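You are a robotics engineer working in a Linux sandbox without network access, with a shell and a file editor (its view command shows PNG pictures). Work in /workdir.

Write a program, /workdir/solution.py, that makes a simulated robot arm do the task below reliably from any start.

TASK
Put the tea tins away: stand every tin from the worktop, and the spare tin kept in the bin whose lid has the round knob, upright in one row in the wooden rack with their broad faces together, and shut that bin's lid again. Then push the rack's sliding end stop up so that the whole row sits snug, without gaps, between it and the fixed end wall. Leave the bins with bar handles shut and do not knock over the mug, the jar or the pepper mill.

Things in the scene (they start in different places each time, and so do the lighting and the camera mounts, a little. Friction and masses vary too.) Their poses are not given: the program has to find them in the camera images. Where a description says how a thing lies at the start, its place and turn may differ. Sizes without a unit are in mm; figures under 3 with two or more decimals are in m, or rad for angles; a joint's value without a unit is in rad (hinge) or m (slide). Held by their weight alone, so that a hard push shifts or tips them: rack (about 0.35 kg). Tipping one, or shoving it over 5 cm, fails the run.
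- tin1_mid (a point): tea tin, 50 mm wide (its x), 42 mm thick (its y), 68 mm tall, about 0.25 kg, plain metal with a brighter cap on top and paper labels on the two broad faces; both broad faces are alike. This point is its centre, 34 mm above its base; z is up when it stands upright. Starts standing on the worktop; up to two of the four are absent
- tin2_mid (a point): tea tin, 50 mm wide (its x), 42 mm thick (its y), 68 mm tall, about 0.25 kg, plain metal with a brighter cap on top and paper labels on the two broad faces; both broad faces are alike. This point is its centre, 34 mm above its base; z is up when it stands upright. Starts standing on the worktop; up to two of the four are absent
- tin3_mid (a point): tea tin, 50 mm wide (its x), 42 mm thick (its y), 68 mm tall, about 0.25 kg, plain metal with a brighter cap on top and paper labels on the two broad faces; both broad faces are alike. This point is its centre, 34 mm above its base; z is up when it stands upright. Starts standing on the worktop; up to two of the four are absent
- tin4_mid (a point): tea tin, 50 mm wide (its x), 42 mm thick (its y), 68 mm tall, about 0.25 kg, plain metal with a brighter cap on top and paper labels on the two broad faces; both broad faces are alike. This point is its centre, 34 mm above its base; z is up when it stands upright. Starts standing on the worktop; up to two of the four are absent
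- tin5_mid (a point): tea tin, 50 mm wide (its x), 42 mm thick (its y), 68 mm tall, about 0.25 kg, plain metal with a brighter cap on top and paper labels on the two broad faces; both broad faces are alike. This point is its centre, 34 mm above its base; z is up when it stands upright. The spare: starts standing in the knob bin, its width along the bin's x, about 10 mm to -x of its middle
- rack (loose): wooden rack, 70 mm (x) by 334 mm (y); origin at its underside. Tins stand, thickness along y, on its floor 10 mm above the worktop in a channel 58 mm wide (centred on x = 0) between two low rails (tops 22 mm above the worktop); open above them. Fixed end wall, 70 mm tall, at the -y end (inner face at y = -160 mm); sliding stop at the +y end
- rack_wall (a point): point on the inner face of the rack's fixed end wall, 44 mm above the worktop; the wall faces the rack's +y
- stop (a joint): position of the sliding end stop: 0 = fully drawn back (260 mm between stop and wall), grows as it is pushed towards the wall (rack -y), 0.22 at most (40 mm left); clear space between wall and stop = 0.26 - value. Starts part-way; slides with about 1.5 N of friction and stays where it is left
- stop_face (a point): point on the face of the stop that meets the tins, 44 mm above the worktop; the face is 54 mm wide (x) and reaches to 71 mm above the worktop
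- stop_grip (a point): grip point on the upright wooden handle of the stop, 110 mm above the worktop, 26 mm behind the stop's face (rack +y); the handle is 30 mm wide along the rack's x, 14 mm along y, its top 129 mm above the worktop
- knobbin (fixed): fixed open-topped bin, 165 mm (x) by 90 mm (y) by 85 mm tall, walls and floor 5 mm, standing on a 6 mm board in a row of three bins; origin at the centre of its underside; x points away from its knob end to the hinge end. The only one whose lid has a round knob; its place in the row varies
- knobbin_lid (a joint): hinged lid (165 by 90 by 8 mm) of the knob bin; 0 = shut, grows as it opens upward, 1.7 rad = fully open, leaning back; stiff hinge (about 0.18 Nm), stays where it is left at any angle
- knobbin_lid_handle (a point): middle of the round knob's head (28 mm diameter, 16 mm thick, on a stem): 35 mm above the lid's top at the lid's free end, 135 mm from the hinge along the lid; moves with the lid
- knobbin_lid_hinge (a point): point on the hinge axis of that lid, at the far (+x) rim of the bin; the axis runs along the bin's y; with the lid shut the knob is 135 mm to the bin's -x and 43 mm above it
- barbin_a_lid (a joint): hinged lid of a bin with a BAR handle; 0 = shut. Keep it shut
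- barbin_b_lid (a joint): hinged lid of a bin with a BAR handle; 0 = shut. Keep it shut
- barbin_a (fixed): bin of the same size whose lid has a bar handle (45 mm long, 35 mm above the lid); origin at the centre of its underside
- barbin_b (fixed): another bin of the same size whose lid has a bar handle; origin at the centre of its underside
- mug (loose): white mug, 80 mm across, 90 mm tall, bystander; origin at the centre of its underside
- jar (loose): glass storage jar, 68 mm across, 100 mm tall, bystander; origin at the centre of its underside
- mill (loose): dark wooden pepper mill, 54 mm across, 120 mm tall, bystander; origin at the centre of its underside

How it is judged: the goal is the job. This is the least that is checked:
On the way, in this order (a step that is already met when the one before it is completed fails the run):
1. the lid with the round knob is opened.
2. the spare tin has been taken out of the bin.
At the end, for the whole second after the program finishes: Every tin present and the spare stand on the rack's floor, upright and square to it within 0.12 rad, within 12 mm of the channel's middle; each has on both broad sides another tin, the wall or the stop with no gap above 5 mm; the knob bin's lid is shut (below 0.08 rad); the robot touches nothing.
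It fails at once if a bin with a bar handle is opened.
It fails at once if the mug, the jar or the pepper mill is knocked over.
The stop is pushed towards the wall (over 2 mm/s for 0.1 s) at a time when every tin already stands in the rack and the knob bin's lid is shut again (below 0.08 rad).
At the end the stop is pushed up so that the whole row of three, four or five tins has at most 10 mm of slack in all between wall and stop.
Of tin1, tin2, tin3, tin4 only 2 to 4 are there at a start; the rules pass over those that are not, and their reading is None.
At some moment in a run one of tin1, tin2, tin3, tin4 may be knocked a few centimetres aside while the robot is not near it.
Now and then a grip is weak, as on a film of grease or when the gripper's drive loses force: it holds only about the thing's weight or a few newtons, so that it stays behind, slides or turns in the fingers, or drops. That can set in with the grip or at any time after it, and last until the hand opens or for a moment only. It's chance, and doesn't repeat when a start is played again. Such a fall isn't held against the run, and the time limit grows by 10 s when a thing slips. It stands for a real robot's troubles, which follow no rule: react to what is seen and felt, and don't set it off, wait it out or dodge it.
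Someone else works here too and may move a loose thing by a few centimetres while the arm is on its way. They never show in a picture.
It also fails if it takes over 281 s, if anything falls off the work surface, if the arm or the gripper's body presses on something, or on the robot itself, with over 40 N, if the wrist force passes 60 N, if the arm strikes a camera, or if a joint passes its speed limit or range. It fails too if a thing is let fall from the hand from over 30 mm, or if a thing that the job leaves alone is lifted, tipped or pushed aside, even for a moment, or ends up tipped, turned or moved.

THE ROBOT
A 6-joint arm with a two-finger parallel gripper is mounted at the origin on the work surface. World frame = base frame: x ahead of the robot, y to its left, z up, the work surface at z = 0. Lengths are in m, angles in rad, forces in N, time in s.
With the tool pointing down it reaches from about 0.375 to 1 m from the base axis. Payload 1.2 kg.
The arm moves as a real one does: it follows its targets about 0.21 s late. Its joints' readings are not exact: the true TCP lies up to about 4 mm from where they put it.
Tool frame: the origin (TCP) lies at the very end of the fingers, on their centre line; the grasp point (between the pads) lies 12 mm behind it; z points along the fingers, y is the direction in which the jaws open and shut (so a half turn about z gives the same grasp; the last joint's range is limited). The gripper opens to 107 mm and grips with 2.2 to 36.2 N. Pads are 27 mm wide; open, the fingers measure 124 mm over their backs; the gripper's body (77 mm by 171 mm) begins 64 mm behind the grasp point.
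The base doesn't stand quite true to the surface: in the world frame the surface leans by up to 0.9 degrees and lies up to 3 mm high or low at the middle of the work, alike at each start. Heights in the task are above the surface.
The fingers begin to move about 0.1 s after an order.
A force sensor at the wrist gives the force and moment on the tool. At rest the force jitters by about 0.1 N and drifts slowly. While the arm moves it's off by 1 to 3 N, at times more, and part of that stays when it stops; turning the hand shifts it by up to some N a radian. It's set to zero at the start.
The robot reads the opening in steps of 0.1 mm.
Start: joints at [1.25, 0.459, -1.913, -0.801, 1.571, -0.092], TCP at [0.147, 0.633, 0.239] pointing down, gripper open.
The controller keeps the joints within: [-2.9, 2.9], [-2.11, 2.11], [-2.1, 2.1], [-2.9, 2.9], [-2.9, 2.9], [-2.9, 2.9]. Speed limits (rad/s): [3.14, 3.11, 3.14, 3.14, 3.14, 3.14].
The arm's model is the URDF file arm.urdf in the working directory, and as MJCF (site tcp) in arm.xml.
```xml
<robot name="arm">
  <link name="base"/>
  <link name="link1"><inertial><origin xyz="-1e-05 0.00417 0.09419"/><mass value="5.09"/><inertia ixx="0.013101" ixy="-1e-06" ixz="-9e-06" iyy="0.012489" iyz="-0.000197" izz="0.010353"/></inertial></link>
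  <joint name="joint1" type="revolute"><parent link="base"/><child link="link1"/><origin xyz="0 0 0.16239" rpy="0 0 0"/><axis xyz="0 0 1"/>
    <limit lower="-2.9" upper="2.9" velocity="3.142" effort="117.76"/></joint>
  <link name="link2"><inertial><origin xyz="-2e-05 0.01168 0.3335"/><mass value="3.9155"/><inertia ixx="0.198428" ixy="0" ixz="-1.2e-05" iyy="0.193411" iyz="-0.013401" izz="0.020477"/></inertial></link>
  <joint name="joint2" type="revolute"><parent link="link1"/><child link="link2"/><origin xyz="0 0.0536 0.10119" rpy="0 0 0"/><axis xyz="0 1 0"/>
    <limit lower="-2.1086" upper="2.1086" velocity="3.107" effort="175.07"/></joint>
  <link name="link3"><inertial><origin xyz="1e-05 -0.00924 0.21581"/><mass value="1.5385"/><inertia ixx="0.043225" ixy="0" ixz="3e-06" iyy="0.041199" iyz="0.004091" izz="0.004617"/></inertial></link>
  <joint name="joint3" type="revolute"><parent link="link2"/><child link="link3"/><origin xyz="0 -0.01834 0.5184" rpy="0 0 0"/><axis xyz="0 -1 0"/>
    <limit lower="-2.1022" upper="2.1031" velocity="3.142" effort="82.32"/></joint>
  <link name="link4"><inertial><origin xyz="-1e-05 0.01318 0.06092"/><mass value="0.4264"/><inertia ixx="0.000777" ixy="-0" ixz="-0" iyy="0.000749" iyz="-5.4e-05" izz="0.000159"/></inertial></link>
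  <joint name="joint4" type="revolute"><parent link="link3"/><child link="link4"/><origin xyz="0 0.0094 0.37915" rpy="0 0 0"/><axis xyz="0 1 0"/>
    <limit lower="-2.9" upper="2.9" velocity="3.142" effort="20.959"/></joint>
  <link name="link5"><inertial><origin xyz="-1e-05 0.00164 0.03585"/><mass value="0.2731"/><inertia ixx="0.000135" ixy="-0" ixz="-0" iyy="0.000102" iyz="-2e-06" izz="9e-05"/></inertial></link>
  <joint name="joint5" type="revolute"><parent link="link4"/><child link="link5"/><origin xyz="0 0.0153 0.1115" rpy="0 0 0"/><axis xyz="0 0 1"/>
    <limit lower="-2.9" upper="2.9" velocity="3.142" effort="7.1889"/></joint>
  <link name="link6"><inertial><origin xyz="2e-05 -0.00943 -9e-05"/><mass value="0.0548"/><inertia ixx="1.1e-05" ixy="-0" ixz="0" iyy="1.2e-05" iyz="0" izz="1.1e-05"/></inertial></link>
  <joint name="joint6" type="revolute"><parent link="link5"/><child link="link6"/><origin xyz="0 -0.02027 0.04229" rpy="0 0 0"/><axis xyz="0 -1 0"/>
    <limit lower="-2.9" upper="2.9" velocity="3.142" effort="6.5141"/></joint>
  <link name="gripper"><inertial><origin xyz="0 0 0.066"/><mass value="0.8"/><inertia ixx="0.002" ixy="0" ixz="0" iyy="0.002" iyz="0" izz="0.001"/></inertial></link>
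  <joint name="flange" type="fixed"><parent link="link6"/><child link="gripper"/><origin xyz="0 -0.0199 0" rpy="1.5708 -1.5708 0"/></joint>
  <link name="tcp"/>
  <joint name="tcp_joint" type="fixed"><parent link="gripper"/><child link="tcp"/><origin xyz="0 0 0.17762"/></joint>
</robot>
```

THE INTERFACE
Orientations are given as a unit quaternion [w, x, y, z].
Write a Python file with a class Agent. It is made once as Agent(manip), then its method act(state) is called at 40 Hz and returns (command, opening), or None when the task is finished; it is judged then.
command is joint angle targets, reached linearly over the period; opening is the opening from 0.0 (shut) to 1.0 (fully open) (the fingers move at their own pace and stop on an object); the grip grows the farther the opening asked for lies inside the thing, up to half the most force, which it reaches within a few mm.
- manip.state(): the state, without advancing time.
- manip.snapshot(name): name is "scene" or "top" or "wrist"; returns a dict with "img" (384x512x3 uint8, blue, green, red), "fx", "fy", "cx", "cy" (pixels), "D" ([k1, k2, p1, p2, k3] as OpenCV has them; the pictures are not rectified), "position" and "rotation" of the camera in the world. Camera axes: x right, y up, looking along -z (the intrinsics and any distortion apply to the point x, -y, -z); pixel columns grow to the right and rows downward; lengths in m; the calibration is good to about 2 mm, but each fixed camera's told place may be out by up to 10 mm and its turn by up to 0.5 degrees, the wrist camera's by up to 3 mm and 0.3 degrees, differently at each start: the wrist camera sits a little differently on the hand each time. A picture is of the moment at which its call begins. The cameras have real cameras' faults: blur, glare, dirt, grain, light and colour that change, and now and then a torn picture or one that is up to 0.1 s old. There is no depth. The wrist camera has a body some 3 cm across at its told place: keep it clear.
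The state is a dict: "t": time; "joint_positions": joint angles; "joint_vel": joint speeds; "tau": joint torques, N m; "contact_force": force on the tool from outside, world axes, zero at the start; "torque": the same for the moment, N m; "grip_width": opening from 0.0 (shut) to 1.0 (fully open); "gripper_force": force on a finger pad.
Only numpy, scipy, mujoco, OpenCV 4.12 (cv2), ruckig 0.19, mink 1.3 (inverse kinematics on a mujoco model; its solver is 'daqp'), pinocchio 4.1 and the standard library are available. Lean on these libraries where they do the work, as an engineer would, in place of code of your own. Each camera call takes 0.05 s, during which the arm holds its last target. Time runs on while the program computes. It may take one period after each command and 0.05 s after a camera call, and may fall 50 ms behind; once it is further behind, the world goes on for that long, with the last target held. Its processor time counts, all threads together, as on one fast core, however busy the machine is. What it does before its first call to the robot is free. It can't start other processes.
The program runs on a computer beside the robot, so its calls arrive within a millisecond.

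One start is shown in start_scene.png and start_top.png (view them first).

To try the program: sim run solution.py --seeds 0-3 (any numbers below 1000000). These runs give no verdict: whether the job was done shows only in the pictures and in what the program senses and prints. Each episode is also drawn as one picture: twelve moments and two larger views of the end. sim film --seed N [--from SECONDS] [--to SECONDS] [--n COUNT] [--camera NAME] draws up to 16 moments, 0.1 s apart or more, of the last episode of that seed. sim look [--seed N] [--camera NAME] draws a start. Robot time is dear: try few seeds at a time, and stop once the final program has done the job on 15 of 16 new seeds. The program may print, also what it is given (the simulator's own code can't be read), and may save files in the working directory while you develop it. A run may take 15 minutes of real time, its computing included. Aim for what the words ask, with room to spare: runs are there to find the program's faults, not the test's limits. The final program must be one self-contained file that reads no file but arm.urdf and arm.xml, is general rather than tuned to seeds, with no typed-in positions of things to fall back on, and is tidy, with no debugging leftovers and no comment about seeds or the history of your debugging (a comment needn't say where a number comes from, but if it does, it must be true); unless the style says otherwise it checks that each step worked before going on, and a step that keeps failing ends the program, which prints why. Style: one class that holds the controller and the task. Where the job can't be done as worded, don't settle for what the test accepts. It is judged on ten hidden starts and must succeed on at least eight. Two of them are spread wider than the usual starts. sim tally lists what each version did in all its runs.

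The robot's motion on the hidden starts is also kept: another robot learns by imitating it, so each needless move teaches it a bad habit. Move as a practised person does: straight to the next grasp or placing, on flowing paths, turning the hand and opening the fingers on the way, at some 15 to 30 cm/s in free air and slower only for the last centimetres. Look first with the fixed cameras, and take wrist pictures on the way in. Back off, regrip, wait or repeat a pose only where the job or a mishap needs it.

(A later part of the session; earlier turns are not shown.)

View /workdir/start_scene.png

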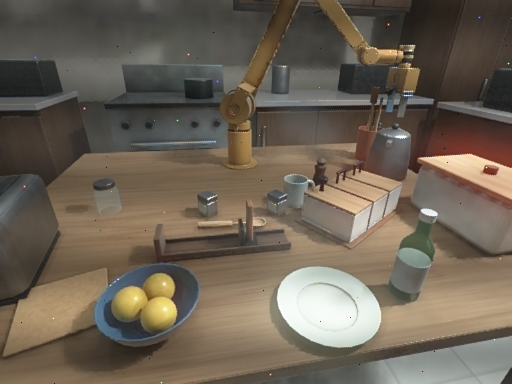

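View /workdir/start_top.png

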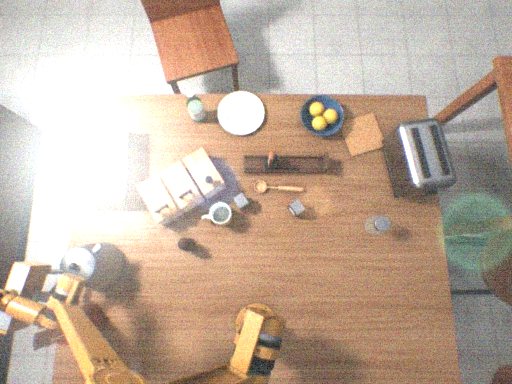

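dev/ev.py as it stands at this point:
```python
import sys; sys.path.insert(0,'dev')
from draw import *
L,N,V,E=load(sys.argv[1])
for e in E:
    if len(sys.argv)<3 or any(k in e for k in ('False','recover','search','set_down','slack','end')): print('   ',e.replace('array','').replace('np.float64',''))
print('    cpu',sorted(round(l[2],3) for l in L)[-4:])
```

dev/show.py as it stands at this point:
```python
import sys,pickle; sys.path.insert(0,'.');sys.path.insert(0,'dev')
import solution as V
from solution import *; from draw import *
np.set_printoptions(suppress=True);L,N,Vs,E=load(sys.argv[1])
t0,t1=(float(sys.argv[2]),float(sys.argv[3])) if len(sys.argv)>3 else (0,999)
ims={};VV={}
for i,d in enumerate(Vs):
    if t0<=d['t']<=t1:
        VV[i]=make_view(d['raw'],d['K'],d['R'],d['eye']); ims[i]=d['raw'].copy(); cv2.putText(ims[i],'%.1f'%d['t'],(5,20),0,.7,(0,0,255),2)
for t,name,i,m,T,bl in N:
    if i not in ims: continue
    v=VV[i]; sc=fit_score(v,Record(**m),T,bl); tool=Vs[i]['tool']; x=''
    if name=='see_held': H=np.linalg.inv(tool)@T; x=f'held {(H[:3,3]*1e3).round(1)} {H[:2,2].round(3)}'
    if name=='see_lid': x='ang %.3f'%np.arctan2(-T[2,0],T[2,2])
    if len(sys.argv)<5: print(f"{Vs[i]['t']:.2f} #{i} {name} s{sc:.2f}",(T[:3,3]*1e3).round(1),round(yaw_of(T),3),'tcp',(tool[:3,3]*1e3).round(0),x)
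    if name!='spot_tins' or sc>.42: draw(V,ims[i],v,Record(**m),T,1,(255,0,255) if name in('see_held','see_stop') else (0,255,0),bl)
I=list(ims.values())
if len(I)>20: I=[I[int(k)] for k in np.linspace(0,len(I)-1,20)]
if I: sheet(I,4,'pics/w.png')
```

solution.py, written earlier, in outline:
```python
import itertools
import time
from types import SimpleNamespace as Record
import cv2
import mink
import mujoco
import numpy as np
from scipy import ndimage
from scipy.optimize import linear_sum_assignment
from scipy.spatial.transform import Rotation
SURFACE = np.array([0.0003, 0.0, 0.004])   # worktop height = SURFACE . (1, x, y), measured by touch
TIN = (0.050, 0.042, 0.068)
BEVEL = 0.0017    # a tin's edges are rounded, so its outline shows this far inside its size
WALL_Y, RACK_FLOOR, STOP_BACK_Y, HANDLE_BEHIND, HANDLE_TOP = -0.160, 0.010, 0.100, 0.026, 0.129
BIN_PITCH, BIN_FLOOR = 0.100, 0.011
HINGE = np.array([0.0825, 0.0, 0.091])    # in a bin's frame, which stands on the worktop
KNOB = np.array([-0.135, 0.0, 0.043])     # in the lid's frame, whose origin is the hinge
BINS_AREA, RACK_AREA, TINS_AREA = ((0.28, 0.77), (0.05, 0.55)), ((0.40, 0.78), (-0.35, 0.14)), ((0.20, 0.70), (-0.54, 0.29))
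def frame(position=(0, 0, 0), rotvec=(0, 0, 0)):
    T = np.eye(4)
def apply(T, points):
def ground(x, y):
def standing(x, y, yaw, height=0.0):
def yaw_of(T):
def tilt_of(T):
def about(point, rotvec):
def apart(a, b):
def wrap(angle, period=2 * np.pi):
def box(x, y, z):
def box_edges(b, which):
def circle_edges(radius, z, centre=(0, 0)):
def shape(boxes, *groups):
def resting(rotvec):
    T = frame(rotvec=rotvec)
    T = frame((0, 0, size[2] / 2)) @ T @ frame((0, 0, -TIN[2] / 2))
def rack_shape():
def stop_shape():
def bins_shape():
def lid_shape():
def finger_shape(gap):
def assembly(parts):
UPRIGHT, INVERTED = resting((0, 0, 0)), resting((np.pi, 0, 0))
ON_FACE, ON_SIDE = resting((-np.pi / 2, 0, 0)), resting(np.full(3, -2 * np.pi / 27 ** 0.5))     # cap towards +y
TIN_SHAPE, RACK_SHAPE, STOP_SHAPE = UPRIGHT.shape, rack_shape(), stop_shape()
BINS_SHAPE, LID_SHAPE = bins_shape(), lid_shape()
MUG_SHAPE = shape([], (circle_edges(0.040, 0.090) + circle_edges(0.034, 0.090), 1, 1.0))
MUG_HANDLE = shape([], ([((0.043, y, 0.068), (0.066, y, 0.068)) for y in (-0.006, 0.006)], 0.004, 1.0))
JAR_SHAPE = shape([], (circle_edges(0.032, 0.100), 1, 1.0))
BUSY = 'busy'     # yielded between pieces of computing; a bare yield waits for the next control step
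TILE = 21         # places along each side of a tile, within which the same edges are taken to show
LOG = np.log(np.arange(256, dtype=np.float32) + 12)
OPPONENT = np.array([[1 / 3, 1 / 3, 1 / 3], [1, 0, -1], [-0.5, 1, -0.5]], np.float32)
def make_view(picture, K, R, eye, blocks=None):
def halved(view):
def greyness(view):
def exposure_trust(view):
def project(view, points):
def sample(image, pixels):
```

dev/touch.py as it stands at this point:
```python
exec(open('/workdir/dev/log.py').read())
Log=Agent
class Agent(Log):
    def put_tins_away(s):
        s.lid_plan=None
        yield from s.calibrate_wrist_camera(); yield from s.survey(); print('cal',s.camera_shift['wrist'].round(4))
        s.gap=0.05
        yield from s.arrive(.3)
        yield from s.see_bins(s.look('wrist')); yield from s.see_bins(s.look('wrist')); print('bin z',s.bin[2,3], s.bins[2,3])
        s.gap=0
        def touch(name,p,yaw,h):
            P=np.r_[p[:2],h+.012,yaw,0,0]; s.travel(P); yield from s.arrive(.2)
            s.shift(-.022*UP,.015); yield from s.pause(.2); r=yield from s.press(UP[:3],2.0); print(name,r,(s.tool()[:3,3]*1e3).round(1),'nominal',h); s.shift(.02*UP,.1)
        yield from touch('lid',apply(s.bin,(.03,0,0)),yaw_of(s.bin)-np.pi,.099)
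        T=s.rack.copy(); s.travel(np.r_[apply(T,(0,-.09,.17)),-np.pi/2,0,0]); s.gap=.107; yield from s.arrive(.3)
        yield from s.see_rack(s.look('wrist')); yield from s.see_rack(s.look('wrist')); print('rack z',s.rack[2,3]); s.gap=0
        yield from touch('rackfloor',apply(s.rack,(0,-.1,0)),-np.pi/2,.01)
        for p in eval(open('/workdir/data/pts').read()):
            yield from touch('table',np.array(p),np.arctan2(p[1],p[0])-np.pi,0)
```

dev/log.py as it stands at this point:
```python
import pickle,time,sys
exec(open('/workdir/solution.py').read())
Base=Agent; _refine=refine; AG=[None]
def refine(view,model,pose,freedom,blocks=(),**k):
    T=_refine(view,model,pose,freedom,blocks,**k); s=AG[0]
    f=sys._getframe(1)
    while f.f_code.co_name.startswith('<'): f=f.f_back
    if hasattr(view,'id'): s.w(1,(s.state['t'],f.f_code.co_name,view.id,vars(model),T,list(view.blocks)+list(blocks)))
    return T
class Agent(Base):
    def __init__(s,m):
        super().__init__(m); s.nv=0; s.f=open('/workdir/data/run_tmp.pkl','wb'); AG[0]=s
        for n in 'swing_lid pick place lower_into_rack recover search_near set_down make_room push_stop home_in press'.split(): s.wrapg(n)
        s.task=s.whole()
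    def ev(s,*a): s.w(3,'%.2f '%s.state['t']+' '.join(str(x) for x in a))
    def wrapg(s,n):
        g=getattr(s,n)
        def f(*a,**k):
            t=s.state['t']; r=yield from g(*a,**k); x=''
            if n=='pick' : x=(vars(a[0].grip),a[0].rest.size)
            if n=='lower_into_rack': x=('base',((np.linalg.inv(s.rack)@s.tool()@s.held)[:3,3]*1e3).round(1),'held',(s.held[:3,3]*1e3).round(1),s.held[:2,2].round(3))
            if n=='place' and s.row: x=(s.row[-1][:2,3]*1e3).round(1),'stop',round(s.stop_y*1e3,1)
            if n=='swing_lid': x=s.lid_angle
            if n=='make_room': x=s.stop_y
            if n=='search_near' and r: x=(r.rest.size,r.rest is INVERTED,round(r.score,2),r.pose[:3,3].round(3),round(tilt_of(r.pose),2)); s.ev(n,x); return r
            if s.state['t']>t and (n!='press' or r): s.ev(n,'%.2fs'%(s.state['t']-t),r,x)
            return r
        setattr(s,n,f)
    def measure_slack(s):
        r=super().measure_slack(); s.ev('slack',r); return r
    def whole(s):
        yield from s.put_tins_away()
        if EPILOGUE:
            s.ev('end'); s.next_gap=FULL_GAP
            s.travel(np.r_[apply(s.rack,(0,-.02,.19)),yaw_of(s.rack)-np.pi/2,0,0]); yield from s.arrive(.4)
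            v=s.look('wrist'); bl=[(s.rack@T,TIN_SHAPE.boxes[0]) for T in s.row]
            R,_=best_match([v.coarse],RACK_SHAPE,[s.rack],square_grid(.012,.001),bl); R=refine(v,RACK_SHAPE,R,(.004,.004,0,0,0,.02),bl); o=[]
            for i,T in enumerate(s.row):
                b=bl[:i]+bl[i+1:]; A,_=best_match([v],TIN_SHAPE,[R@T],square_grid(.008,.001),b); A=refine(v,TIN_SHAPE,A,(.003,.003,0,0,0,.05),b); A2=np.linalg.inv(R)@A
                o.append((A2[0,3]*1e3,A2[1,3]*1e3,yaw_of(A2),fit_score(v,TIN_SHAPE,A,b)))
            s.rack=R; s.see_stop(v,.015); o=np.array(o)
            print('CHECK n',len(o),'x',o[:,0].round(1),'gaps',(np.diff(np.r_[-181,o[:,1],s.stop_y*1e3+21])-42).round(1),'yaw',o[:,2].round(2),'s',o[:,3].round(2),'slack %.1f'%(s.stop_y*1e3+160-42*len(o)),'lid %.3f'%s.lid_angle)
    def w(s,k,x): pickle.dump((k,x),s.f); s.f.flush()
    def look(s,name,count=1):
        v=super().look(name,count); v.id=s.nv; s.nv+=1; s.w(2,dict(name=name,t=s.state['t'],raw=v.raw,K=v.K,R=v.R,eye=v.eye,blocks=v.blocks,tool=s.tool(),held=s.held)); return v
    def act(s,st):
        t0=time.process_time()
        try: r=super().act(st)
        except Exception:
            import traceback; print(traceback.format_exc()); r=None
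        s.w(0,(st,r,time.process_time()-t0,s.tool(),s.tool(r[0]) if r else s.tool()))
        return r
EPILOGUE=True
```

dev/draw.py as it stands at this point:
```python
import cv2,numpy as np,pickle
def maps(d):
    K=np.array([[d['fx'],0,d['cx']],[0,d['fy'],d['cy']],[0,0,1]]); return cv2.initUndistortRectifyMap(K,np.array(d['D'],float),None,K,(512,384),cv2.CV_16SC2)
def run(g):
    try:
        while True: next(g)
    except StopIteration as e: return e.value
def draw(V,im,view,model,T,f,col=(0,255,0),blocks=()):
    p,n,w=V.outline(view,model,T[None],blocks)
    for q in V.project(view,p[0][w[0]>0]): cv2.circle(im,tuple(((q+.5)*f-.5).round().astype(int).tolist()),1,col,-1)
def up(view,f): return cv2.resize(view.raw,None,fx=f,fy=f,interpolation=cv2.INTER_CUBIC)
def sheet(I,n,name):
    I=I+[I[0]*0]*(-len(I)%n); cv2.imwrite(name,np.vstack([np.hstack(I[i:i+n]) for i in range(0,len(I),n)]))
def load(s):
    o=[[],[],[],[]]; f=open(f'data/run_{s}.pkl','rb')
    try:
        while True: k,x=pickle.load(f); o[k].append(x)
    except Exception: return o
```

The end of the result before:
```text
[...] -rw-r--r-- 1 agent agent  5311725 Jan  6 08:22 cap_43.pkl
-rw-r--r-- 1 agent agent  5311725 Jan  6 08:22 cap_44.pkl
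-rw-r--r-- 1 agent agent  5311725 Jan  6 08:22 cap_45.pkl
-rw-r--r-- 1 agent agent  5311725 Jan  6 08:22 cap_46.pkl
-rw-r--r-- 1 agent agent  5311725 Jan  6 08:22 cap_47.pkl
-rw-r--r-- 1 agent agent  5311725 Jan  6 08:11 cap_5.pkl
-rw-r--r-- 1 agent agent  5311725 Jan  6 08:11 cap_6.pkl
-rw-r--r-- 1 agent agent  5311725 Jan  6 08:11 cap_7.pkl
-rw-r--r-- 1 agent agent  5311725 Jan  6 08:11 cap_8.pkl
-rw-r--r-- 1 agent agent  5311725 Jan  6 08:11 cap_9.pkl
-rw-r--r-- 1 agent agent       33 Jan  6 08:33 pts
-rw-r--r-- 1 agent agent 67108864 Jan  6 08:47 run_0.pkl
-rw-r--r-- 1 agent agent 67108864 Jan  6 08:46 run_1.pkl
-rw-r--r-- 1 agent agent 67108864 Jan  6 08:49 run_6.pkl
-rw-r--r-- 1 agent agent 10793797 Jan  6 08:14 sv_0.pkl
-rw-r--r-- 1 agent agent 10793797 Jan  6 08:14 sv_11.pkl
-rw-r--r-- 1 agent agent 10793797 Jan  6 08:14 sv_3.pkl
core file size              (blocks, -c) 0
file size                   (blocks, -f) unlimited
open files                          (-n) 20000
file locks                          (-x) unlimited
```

```bash
cd /workdir; python - <<'E'
s=open('dev/log.py').read()
s=s.replace("raw=v.raw,","raw=cv2.imencode('.jpg',v.raw,[1,97,cv2.IMWRITE_JPEG_SAMPLING_FACTOR,cv2.IMWRITE_JPEG_SAMPLING_FACTOR_444])[1],").replace("held=s.held))","held=s.held,rack=s.rack,row=list(s.row),stop_y=s.stop_y))")
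open('dev/log.py','w').write(s)
s=open('dev/draw.py').read()
s=s.replace("    except Exception: return o","    except Exception:\n        for d in o[2]:\n            if d['raw'].ndim<3: d['raw']=cv2.imdecode(d['raw'],1)\n        return o")
open('dev/draw.py','w').write(s)
s=open('dev/ev.py').read()
s=s.replace("('False',","('s False',")
open('dev/ev.py','w').write(s)
E
cp data/run_0.pkl data/run_900.pkl; cp data/run_6.pkl data/run_906.pkl; cp data/run_1.pkl data/run_901.pkl
export OPENBLAS_NUM_THREADS=1; python dev/ev.py 6; python dev/show.py 6 15 25
```

View /workdir/pics/w.png

```text
    4.87 home_in 2.38s True 
    8.79 swing_lid 6.30s None 1.67
    11.12 home_in 2.32s True 
    12.42 pick 3.62s True ({'crosswise': False, 'width': 0.05, 'lean': 0.0, 'depth': 0.022, 'margin': 0.008, 'slide': 0}, ([0.05 , 0.042, 0.068]))
    15.44 home_in 3.03s True 
    17.09 press 1.65s True 
    17.09 lower_into_rack 1.65s True ('base', ([   0.4, -138.5,    9.3]), 'held', ([ 0.4,  4.4, 50.5]), ([-0.001, -0.082]))
    17.34 place 4.92s None (([   0.7, -139.8]), 'stop', (-38.0))
    19.89 home_in 2.55s True 
    23.79 swing_lid 6.45s None 0.0
    25.77 home_in 1.98s True 
    26.99 pick 3.20s True ({'crosswise': False, 'width': 0.05, 'lean': 0.0, 'depth': 0.022, 'margin': 0.008, 'slide': 0}, ([0.05 , 0.042, 0.068]))
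    30.39 home_in 3.40s True 
    31.69 press 1.30s True 
    31.77 lower_into_rack 1.38s False ('base', ([ -0.1, -96.2,  20.8]), 'held', ([-0.7, -0.2, 46. ]), ([-0.004, -0.   ]))
    33.42 home_in 1.65s False 
    35.18 home_in 1.77s False 
    36.08 home_in 0.89s True 
    36.17 press 0.10s True 
    36.25 lower_into_rack 0.17s False ('base', ([  0.6, -88.8,  93.7]), 'held', ([-19.1,  -0.3,  18.6]), ([ 0.382, -0.011]))
    38.88 press 0.48s True 
    39.38 set_down 3.12s None 
    39.38 place 12.38s None (([  -5.8, -141.2]), 'stop', (-30.0))
    40.90 search_near (([0.05 , 0.042, 0.068]), False, np.float32(0.77), ([ 0.361, -0.206, -0.001]), (0.0))
    40.90 recover 1.52s None 
    41.75 home_in 0.85s True 
    42.98 pick 2.08s True ({'crosswise': False, 'width': 0.05, 'lean': 0.0, 'depth': 0.022, 'margin': 0.008, 'slide': 0}, ([0.05 , 0.042, 0.068]))
    44.85 home_in 1.88s True 
    46.15 press 1.30s True 
    46.23 lower_into_rack 1.38s False ('base', ([ -0.1, -96.7,  18.4]), 'held', ([-0.5, -0.3, 46.2]), ([-0.001, -0.002]))
    47.25 home_in 1.02s True 
    47.80 press 0.55s True 
    47.88 lower_into_rack 0.62s False ('base', ([   3.7, -101.6,   86.5]), 'held', ([-19.6,  -7.7,  26. ]), ([0.384, 0.124]))
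    48.85 home_in 0.98s True 
    49.27 press 0.42s True 
    49.35 lower_into_rack 0.50s False ('base', ([  0.8, -92.3,  86.3]), 'held', ([-20. ,  -7.9,  25.6]), ([0.385, 0.121]))
    49.85 home_in 0.50s True 
    50.33 press 0.48s True 
    50.40 lower_into_rack 0.55s False ('base', ([ -1.2, -92.1,  84.9]), 'held', ([-20.2,  -7.8,  25.7]), ([0.385, 0.122]))
    53.17 press 0.65s True 
    53.67 set_down 3.27s None 
    53.67 place 10.70s None (([  -5.7, -139.8]), 'stop', (-46.8))
    55.23 search_near (([0.05 , 0.042, 0.068]), False, np.float32(0.76), ([ 0.333, -0.247, -0.001]), (0.0))
    55.23 recover 1.55s None 
    56.10 home_in 0.88s True 
    57.33 pick 2.10s True ({'crosswise': False, 'width': 0.05, 'lean': 0.0, 'depth': 0.022, 'margin': 0.008, 'slide': 0}, ([0.05 , 0.042, 0.068]))
    59.20 home_in 1.88s True 
    60.83 press 1.62s True 
    60.83 lower_into_rack 1.62s True ('base', ([  0.1, -97. ,   9.5]), 'held', ([-0.1, -0.2, 46.2]), ([-0.001, -0.002]))
    61.08 place 3.75s None (([  0.9, -97.3]), 'stop', (-40.2))
    64.40 make_room 3.33s None 0.07136770190348153
    66.58 home_in 2.17s True 
    67.80 pick 3.40s True ({'crosswise': False, 'width': 0.05, 'lean': 0.0, 'depth': 0.022, 'margin': 0.008, 'slide': 0}, ([0.05 , 0.042, 0.068]))
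    cpu [0.042, 0.092, 0.182, 0.187]
15.17 #14 see_held s0.62 [ 571.8 -179.5  156.6] 0.057 tcp [ 572. -179.  207.] held [ 0.3  4.4 50.4] [-0.002 -0.082]
15.17 #14 see_held s0.65 [ 571.8 -180.3  157.2] 0.057 tcp [ 572. -179.  207.] held [ 1.1  4.4 49.8] [-0.01  -0.086]
15.17 #14 see_rack s0.35 [ 568.3 -250.8   -0.7] -0.045 tcp [ 572. -179.  207.] 
15.37 #15 see_held s0.57 [ 574.3 -225.2  152.1] 0.023 tcp [ 575. -225.  203.] held [ 0.4  4.4 50.5] [-0.001 -0.082]
15.37 #15 see_held s0.56 [ 573.6 -196.8  150.7] 0.022 tcp [ 575. -225.  203.] held [-28.    4.5  52. ] [ 0.397 -0.071]
15.37 #15 see_rack s0.25 [ 568.4 -301.1   -0.9] -0.037 tcp [ 575. -225.  203.] 
17.34 #16 see_racked_tin s0.51 [ 570.6 -262.5    9.3] -0.011 tcp [ 571. -262.   59.]
```

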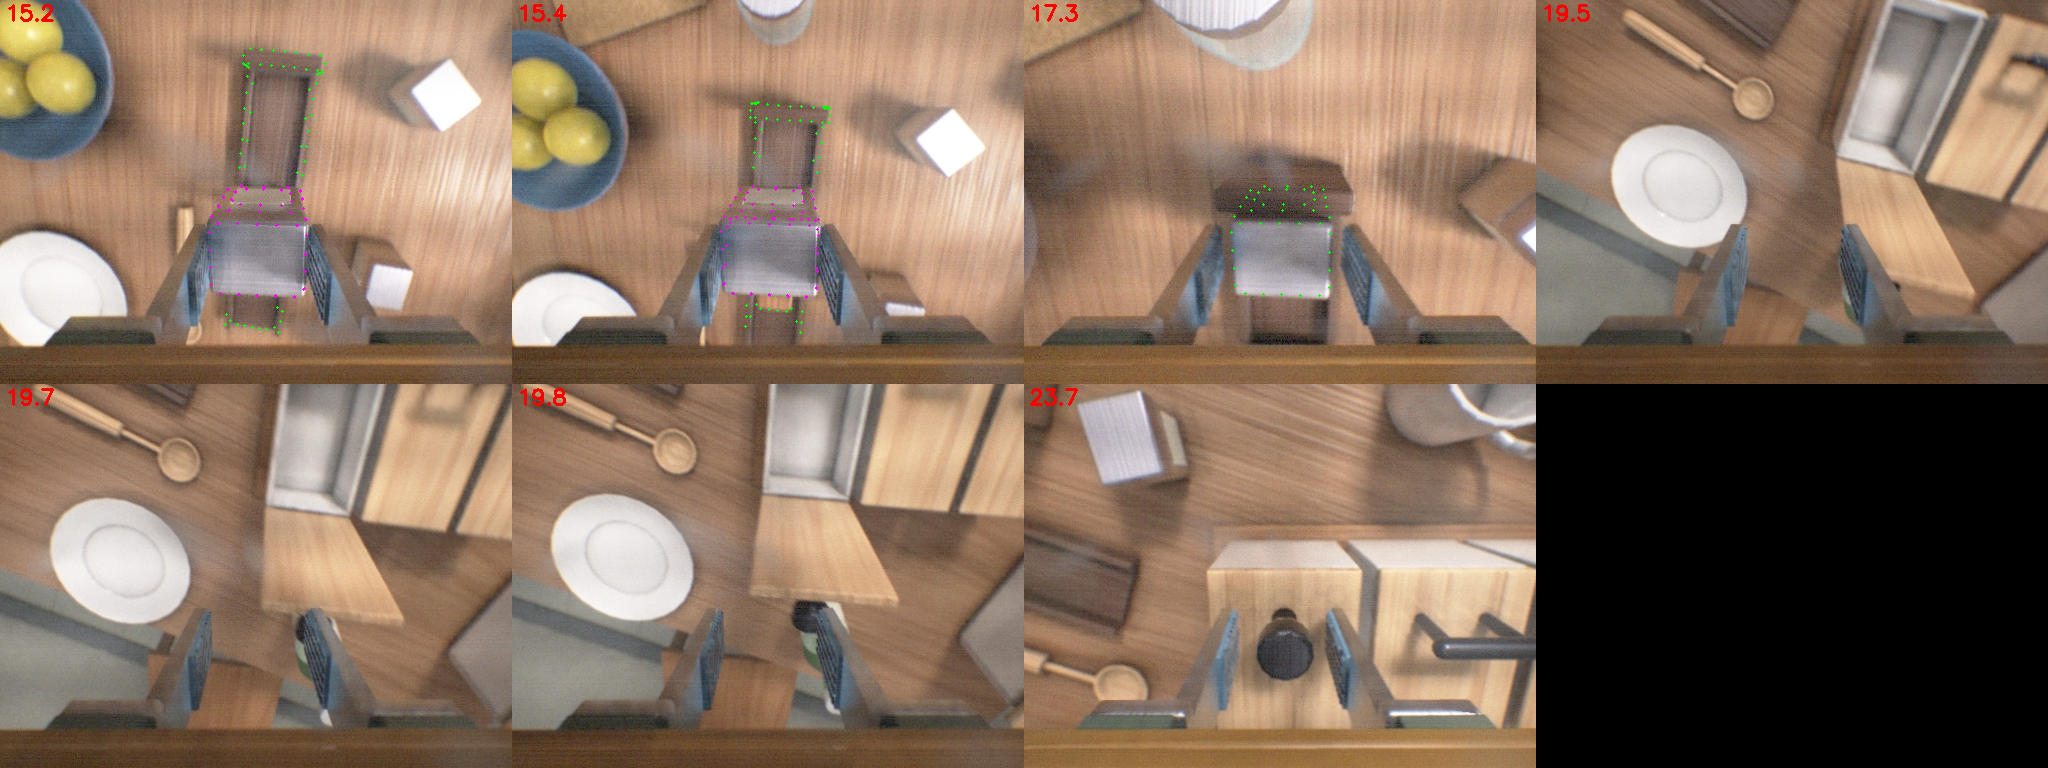

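```bash
cd /workdir; export OPENBLAS_NUM_THREADS=1; cat > dev/zoom.py <<'E'
import sys; sys.path.insert(0,'.');sys.path.insert(0,'dev')
import solution as V
from solution import *; from draw import *
np.set_printoptions(suppress=True);L,N,Vs,E=load(sys.argv[1]); I=[]
for i in map(int,sys.argv[2:]):
    d=Vs[i]; v=make_view(d['raw'],d['K'],d['R'],d['eye']); im=up(v,3)
    for t,name,j,m,T,bl in N:
        if j==i and name!='see_held': draw(V,im,v,Record(**m),T,3,(255,0,255) if name in('see_racked_tin','see_stop') else (0,255,0),bl)
    im=im[:1020,450:1150].copy(); cv2.putText(im,'%d %.1f'%(i,d['t']),(5,30),0,1,(0,0,255),2); I.append(im)
sheet(I,3,'pics/w.png')
E
python dev/show.py 6 28 34 | grep -v held;python dev/show.py 6 43 47 | grep -v held; python dev/show.py 6 58 62 | grep -v held; python dev/ev.py 0 | cut -c1-170;  python dev/show.py 0 14 52 | grep -E 'rack'
```

```text
29.97 #25 see_rack s0.50 [ 569.4 -220.3   -0.6] -0.036 tcp [ 542. -157.  203.] 
29.97 #25 see_racked_tin s0.72 [ 568.1 -261.1    9.3] -0.028 tcp [ 542. -157.  203.] 
30.19 #26 see_rack s0.45 [ 574.5 -255.6   -0.7] -0.051 tcp [ 555. -183.  203.] 
30.19 #26 see_racked_tin s0.90 [ 568.3 -260.8    9.3] -0.038 tcp [ 555. -183.  203.] 
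30.32 #27 see_rack s0.51 [ 574.3 -273.4   -0.8] -0.035 tcp [ 563. -198.  196.] 
30.32 #27 see_racked_tin s0.93 [ 568.7 -260.8    9.3] -0.031 tcp [ 563. -198.  196.] 
31.94 #29 see_rack s0.34 [ 575.8 -296.4   -0.9] 0.004 tcp [ 576. -219.   66.] 
31.94 #29 see_racked_tin s0.65 [ 569.8 -261.1    9.3] -0.024 tcp [ 576. -219.   66.] 
32.17 #30 see_rack s0.30 [ 575.7 -295.7   -0.9] 0.004 tcp [ 575. -219.   70.] 
32.17 #30 see_racked_tin s0.68 [ 569.8 -260.6    9.3] -0.03 tcp [ 575. -219.   70.] 
32.39 #31 see_rack s0.44 [ 575.7 -294.3   -0.9] -0.003 tcp [ 575. -220.  100.] 
32.39 #31 see_racked_tin s0.80 [ 569.8 -263.2    9.2] -0.03 tcp [ 575. -220.  100.] 
32.59 #32 see_rack s0.39 [ 575.9 -272.6   -0.8] 0.015 tcp [ 575. -223.  137.] 
32.59 #32 see_racked_tin s0.80 [ 570.1 -266.5    9.2] -0.018 tcp [ 575. -223.  137.] 
32.72 #33 see_rack s0.36 [ 575.9 -244.7   -0.7] -0.006 tcp [ 576. -222.  152.] 
32.72 #33 see_racked_tin s0.41 [ 570.  -265.4    9.2] -0.012 tcp [ 576. -222.  152.] 
32.84 #34 see_rack s0.38 [ 576.4 -223.3   -0.6] -0.018 tcp [ 576. -223.  155.] 
32.84 #34 see_stop s0.19 [ 577.  -157.3   -0.3] -0.018 tcp [ 576. -223.  155.] 
32.84 #34 see_racked_tin s0.73 [ 570.3 -265.8    9.2] -0.023 tcp [ 576. -223.  155.] 
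44.45 #68 see_rack s0.39 [ 573.5 -296.9   -0.9] -0.034 tcp [ 485. -217.  173.] 
44.45 #68 see_racked_tin s0.77 [ 568.1 -267.4    9.2] -0.031 tcp [ 485. -217.  173.] 
44.65 #69 see_rack s0.45 [ 575.5 -297.1   -0.9] -0.003 tcp [ 531. -220.  172.] 
44.65 #69 see_racked_tin s0.81 [ 568.7 -267.3    9.2] -0.015 tcp [ 531. -220.  172.] 
44.77 #70 see_rack s0.45 [ 575.8 -297.1   -0.9] 0.008 tcp [ 557. -222.  169.] 
44.77 #70 see_racked_tin s0.85 [ 569.1 -267.     9.2] -0.016 tcp [ 557. -222.  169.] 
46.40 #72 see_rack s0.32 [ 577.6 -302.2   -0.9] 0.017 tcp [ 575. -225.   62.] 
46.40 #72 see_racked_tin s0.62 [ 570.8 -267.3    9.2] -0.022 tcp [ 575. -225.   62.] 
46.62 #73 see_rack s0.26 [ 577.6 -301.2   -0.9] 0.016 tcp [ 574. -225.   71.] 
46.62 #73 see_racked_tin s0.72 [ 570.7 -267.2    9.2] -0.022 tcp [ 574. -225.   71.] 
46.85 #74 see_rack s0.40 [ 577.5 -298.4   -0.9] 0.008 tcp [ 574. -226.  100.] 
46.85 #74 see_stop s0.19 [ 576.  -167.3   -0.4] 0.008 tcp [ 574. -226.  100.] 
46.85 #74 see_racked_tin s0.79 [ 570.9 -269.1    9.2] -0.02 tcp [ 574. -226.  100.] 
58.92 #95 see_rack s0.37 [ 575.6 -318.4   -1. ] 0.012 tcp [ 490. -240.  173.] 
58.92 #95 see_stop s0.53 [ 573.3 -179.2   -0.4] 0.012 tcp [ 490. -240.  173.] 
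58.92 #95 see_racked_tin s0.68 [ 570.9 -278.5    9.2] -0.008 tcp [ 490. -240.  173.] 
59.12 #96 see_rack s0.49 [ 574.5 -312.4   -0.9] -0.013 tcp [ 536. -237.  172.] 
59.12 #96 see_racked_tin s0.78 [ 571.  -278.4    9.2] -0.018 tcp [ 536. -237.  172.] 
61.08 #97 see_racked_tin s0.72 [ 576.3 -236.9    9.4] -0.006 tcp [ 576. -237.   54.] 
    4.92 home_in 2.42s True 
    9.97 home_in 1.20s True 
    10.19 press 0.23s True 
    10.52 swing_lid 8.03s None 1.6999999999999766
    12.52 home_in 2.00s True 
    13.82 pick 3.30s True ({'crosswise': False, 'width': 0.05, 'lean': 0.0, 'depth': 0.022, 'margin': 0.008, 'slide': 0}, ([0.05 , 0.042, 0.068]))
    17.27 home_in 3.45s True 
    18.89 press 1.62s True 
    18.89 lower_into_rack 1.62s True ('base', ([ 1.000e-01, -1.384e+02,  9.400e+00]), 'held', ([ 0.9,  4.4, 50.2]), ([ 0.003, -0.084]))
    19.14 place 5.32s None (([-1.000e-01, -1.388e+02]), 'stop', (-20.0))
    21.89 home_in 2.75s True 
    25.82 swing_lid 6.68s None 0.0
    27.64 home_in 1.82s True 
    28.87 pick 3.05s True ({'crosswise': False, 'width': 0.05, 'lean': 0.0, 'depth': 0.022, 'margin': 0.008, 'slide': 0}, ([0.05 , 0.042, 0.068]))
    30.32 search_near (([0.05 , 0.042, 0.068]), False, np.float32(0.78), ([0.509, 0.03 , 0.   ]), (0.0))
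    30.32 recover 0.88s None 
    30.82 home_in 0.50s True 
    32.04 pick 1.72s True ({'crosswise': False, 'width': 0.05, 'lean': 0.0, 'depth': 0.022, 'margin': 0.008, 'slide': 0}, ([0.05 , 0.042, 0.068]))
    34.39 home_in 2.35s True 
    35.69 press 1.30s True 
    35.77 lower_into_rack 1.38s False ('base', ([ -0.4, -94.7,  18.1]), 'held', ([-0.5,  0.1, 46.3]), ([-0.001,  0.   ]))
    36.67 home_in 0.90s True 
    38.29 press 1.62s True 
    38.29 lower_into_rack 1.62s True ('base', ([  0. , -95.2,  10. ]), 'held', ([ 0.2, -0.3, 45.9]), ([-0.003, -0.006]))
    38.54 place 6.50s None (([  0.4, -95.6]), 'stop', (-20.8))
    40.09 home_in 1.55s True 
    41.32 pick 2.77s True ({'crosswise': False, 'width': 0.05, 'lean': 0.0, 'depth': 0.022, 'margin': 0.008, 'slide': 0}, ([0.05 , 0.042, 0.068]))
    42.97 home_in 1.65s True 
    44.24 press 1.27s True 
    44.32 lower_into_rack 1.35s False ('base', ([  3.2, -28.7,  25.9]), 'held', ([-22.8,  -3.7,  41.8]), ([0.388, 0.05 ]))
    46.04 home_in 1.73s True 
    47.29 press 1.25s True 
    47.37 lower_into_rack 1.33s False ('base', ([ -0.4, -51.8,  23.1]), 'held', ([ 2.3,  0.2, 44.5]), ([-0.018, -0.015]))
    48.59 home_in 1.23s True 
    49.84 press 1.25s True 
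    49.92 lower_into_rack 1.32s False ('base', ([ -0.3, -51.6,  23. ]), 'held', ([ 2.2,  0.3, 44.4]), ([-0.018, -0.015]))
    51.12 home_in 1.20s True 
    52.37 press 1.25s True 
    52.44 lower_into_rack 1.32s False ('base', ([ -0.2, -51.7,  22.9]), 'held', ([ 2.3,  0.3, 44.4]), ([-0.018, -0.014]))
    56.04 press 0.92s True 
    56.54 set_down 4.10s None 
    56.54 place 15.23s None (([ -1.4, -94.7]), 'stop', (-20.8))
    58.14 search_near (([0.05 , 0.042, 0.068]), False, np.float32(0.77), ([ 0.414, -0.28 , -0.001]), (0.0))
    58.14 recover 1.60s None 
    58.64 home_in 0.50s True 
    59.87 pick 1.73s True ({'crosswise': False, 'width': 0.05, 'lean': 0.0, 'depth': 0.022, 'margin': 0.008, 'slide': 0}, ([0.05 , 0.042, 0.068]))
    61.29 search_near (([0.05 , 0.042, 0.068]), False, np.float32(0.81), ([ 0.414, -0.28 , -0.001]), (0.0))
    61.29 recover 0.85s None 
    61.82 home_in 0.52s True 
    63.02 pick 1.73s True ({'crosswise': False, 'width': 0.05, 'lean': 0.0, 'depth': 0.022, 'margin': 0.008, 'slide': 0}, ([0.05 , 0.042, 0.068]))
    64.94 home_in 1.92s True 
    66.24 press 1.30s True 
    66.32 lower_into_rack 1.38s False ('base', ([ -0.5, -51.3,  20.6]), 'held', ([ 0. ,  0. , 46.7]), ([0.005, 0.001]))
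    67.59 home_in 1.28s True 
    68.89 press 1.30s True 
    68.97 lower_into_rack 1.38s False ('base', ([ -0.5, -51.3,  20.5]), 'held', ([-0.1,  0.1, 46.6]), ([0.004, 0.002]))
    70.24 home_in 1.27s True 
    71.54 press 1.30s True 
    71.62 lower_into_rack 1.38s False ('base', ([ -0.6, -51.4,  20.5]), 'held', ([ 0.1,  0.1, 46.5]), ([0.004, 0.002]))
    72.87 home_in 1.25s True 
    74.17 press 1.30s True 
    74.24 lower_into_rack 1.38s False ('base', ([ -0.5, -51.3,  20.5]), 'held', ([-0. ,  0. , 46.5]), ([0.004, 0.002]))
    77.92 press 1.00s True 
    78.44 set_down 4.20s None 
    78.44 place 15.42s None (([ -1.4, -94.7]), 'stop', (-20.8))
    79.99 search_near (([0.05 , 0.042, 0.068]), False, np.float32(0.77), ([ 0.413, -0.282, -0.001]), (0.0))
    79.99 recover 1.55s None 
    80.52 home_in 0.53s True 
    81.74 pick 1.75s True ({'crosswise': False, 'width': 0.05, 'lean': 0.0, 'depth': 0.022, 'margin': 0.008, 'slide': 0}, ([0.05 , 0.042, 0.068]))
    83.67 home_in 1.93s True 
    84.97 press 1.30s True 
    85.04 lower_into_rack 1.38s False ('base', ([ -0.3, -51.3,  21. ]), 'held', ([-0. , -0.1, 46.3]), ([ 0.005, -0.001]))
    cpu [0.034, 0.036, 0.043, 0.082]
16.72 #21 see_rack s0.44 [ 623.8 -182.2   -0.4] -0.158 tcp [ 601. -106.  207.] 
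16.92 #22 see_rack s0.54 [ 613.7 -233.7   -0.6] -0.133 tcp [ 610. -151.  203.] 
17.07 #23 see_rack s0.46 [ 611.6 -252.1   -0.7] -0.136 tcp [ 615. -177.  185.] 
17.19 #24 see_rack s0.65 [ 611.9 -262.8   -0.8] -0.125 tcp [ 620. -184.  168.] 
19.14 #25 see_racked_tin s0.71 [ 620.7 -191.8    9.5] -0.122 tcp [ 621. -191.   59.] 
33.99 #37 see_rack s0.50 [ 626.9 -158.7   -0.3] -0.137 tcp [582. -78. 204.] 
33.99 #37 see_racked_tin s0.69 [ 619.4 -188.2    9.5] -0.174 tcp [582. -78. 204.] 
34.19 #38 see_rack s0.70 [ 622.9 -196.    -0.5] -0.136 tcp [ 607. -116.  199.] 
34.19 #38 see_racked_tin s0.92 [ 619.4 -191.4    9.5] -0.126 tcp [ 607. -116.  199.] 
34.32 #39 see_rack s0.67 [ 622.  -212.2   -0.5] -0.132 tcp [ 619. -134.  184.] 
34.32 #39 see_racked_tin s0.94 [ 620.2 -191.6    9.5] -0.127 tcp [ 619. -134.  184.] 
35.94 #41 see_rack s0.44 [ 621.6 -228.    -0.6] -0.115 tcp [ 629. -150.   63.] 
35.94 #41 see_racked_tin s0.70 [ 621.5 -192.7    9.5] -0.107 tcp [ 629. -150.   63.] 
36.17 #42 see_rack s0.47 [ 621.3 -227.5   -0.6] -0.114 tcp [ 629. -150.   71.] 
36.17 #42 see_racked_tin s0.76 [ 621.5 -191.7    9.5] -0.109 tcp [ 629. -150.   71.] 
36.39 #43 see_rack s0.62 [ 621.3 -228.    -0.6] -0.108 tcp [ 629. -150.  101.] 
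36.39 #43 see_racked_tin s0.84 [ 621.4 -192.3    9.5] -0.115 tcp [ 629. -150.  101.] 
36.59 #44 see_rack s0.60 [ 622.1 -225.4   -0.6] -0.097 tcp [ 631. -150.  138.] 
36.59 #44 see_racked_tin s0.85 [ 621.3 -191.5    9.5] -0.113 tcp [ 631. -150.  138.] 
38.54 #45 see_racked_tin s0.79 [ 629.9 -149.     9.7] -0.1 tcp [ 629. -149.   55.] 
42.69 #48 see_rack s0.60 [ 618.6 -240.1   -0.7] -0.13 tcp [ 605. -162.  191.] 
42.69 #48 see_racked_tin s0.84 [ 620.6 -191.2    9.5] -0.122 tcp [ 605. -162.  191.] 
42.89 #49 see_rack s0.68 [ 623.2 -202.9   -0.5] -0.13 tcp [ 623. -124.  190.] 
42.89 #49 see_racked_tin s0.91 [ 620.9 -192.     9.5] -0.125 tcp [ 623. -124.  190.] 
42.89 #49 see_racked_tin s0.86 [ 628.9 -148.7    9.7] -0.109 tcp [ 623. -124.  190.] 
45.14 #51 see_rack s0.65 [ 626.1 -183.1   -0.4] -0.106 tcp [ 636. -106.  144.] 
45.14 #51 see_racked_tin s0.95 [ 621.  -191.3    9.5] -0.12 tcp [ 636. -106.  144.] 
45.14 #51 see_racked_tin s0.85 [ 629.  -148.2    9.7] -0.093 tcp [ 636. -106.  144.] 
45.39 #52 see_rack s0.72 [ 626.7 -181.1   -0.4] -0.131 tcp [ 635. -107.  176.] 
45.39 #52 see_racked_tin s0.95 [ 621.1 -191.2    9.5] -0.13 tcp [ 635. -107.  176.] 
45.39 #52 see_racked_tin s0.85 [ 628.8 -147.9    9.7] -0.099 tcp [ 635. -107.  176.] 
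45.62 #53 see_rack s0.77 [ 628.7 -165.3   -0.4] -0.126 tcp [ 635. -107.  185.] 
45.62 #53 see_racked_tin s0.95 [ 621.4 -191.6    9.5] -0.113 tcp [ 635. -107.  185.] 
45.62 #53 see_racked_tin s0.96 [ 629.1 -148.3    9.7] -0.102 tcp [ 635. -107.  185.] 
45.79 #54 see_rack s0.74 [ 629.9 -157.    -0.3] -0.138 tcp [ 635. -104.  183.] 
45.79 #54 see_racked_tin s0.88 [ 621.5 -191.4    9.5] -0.128 tcp [ 635. -104.  183.] 
45.79 #54 see_racked_tin s0.93 [ 629.3 -147.9    9.7] -0.104 tcp [ 635. -104.  183.] 
45.94 #55 see_rack s0.76 [ 628.6 -166.1   -0.4] -0.13 tcp [ 635. -103.  174.] 
45.94 #55 see_racked_tin s0.95 [ 621.4 -191.6    9.5] -0.116 tcp [ 635. -103.  174.] 
45.94 #55 see_racked_tin s0.94 [ 629.2 -148.1    9.7] -0.111 tcp [ 635. -103.  174.] 
47.84 #57 see_rack s0.59 [ 625.7 -185.2   -0.4] -0.135 tcp [ 635. -105.   80.] 
47.84 #57 see_racked_tin s0.93 [ 621.3 -192.     9.5] -0.118 tcp [ 635. -105.   80.] 
47.84 #57 see_racked_tin s0.83 [ 628.8 -149.     9.7] -0.102 tcp [ 635. -105.   80.] 
48.09 #58 see_rack s0.68 [ 625.9 -184.5   -0.4] -0.101 tcp [ 636. -105.  121.] 
48.09 #58 see_racked_tin s0.95 [ 620.9 -191.2    9.5] -0.121 tcp [ 636. -105.  121.] 
48.09 #58 see_racked_tin s0.82 [ 628.9 -148.4    9.7] -0.095 tcp [ 636. -105.  121.] 
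48.34 #59 see_rack s0.73 [ 625.9 -184.3   -0.4] -0.128 tcp [ 636. -105.  166.] 
48.34 #59 see_racked_tin s0.96 [ 621.  -191.3    9.5] -0.12 tcp [ 636. -105.  166.] 
48.34 #59 see_racked_tin s0.88 [ 629.1 -147.9    9.7] -0.103 tcp [ 636. -105.  166.] 
48.49 #60 see_rack s0.70 [ 626.2 -183.    -0.4] -0.127 tcp [ 636. -104.  181.] 
48.49 #60 see_racked_tin s0.94 [ 621.  -191.1    9.5] -0.124 tcp [ 636. -104.  181.] 
48.49 #60 see_racked_tin s0.88 [ 629.  -147.4    9.7] -0.101 tcp [ 636. -104.  181.] 
50.39 #62 see_rack s0.59 [ 625.5 -185.6   -0.4] -0.135 tcp [ 635. -105.   80.] 
50.39 #62 see_racked_tin s0.93 [ 621.2 -192.1    9.5] -0.115 tcp [ 635. -105.   80.] 
50.39 #62 see_racked_tin s0.81 [ 628.7 -149.     9.7] -0.102 tcp [ 635. -105.   80.] 
50.62 #63 see_rack s0.70 [ 625.7 -184.6   -0.4] -0.136 tcp [ 635. -105.  116.] 
50.62 #63 see_racked_tin s0.95 [ 621.  -191.3    9.5] -0.126 tcp [ 635. -105.  116.] 
50.62 #63 see_racked_tin s0.83 [ 628.7 -148.4    9.7] -0.105 tcp [ 635. -105.  116.] 
50.84 #64 see_rack s0.74 [ 626.  -184.6   -0.4] -0.13 tcp [ 636. -105.  158.] 
50.84 #64 see_racked_tin s0.96 [ 621.  -191.2    9.5] -0.126 tcp [ 636. -105.  158.] 
50.84 #64 see_racked_tin s0.86 [ 628.9 -148.     9.7] -0.099 tcp [ 636. -105.  158.] 
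51.04 #65 see_rack s0.69 [ 626.2 -183.1   -0.4] -0.125 tcp [ 636. -104.  180.] 
51.04 #65 see_racked_tin s0.95 [ 621.1 -191.1    9.5] -0.125 tcp [ 636. -104.  180.] 
51.04 #65 see_racked_tin s0.89 [ 628.9 -147.6    9.7] -0.097 tcp [ 636. -104.  180.]
```

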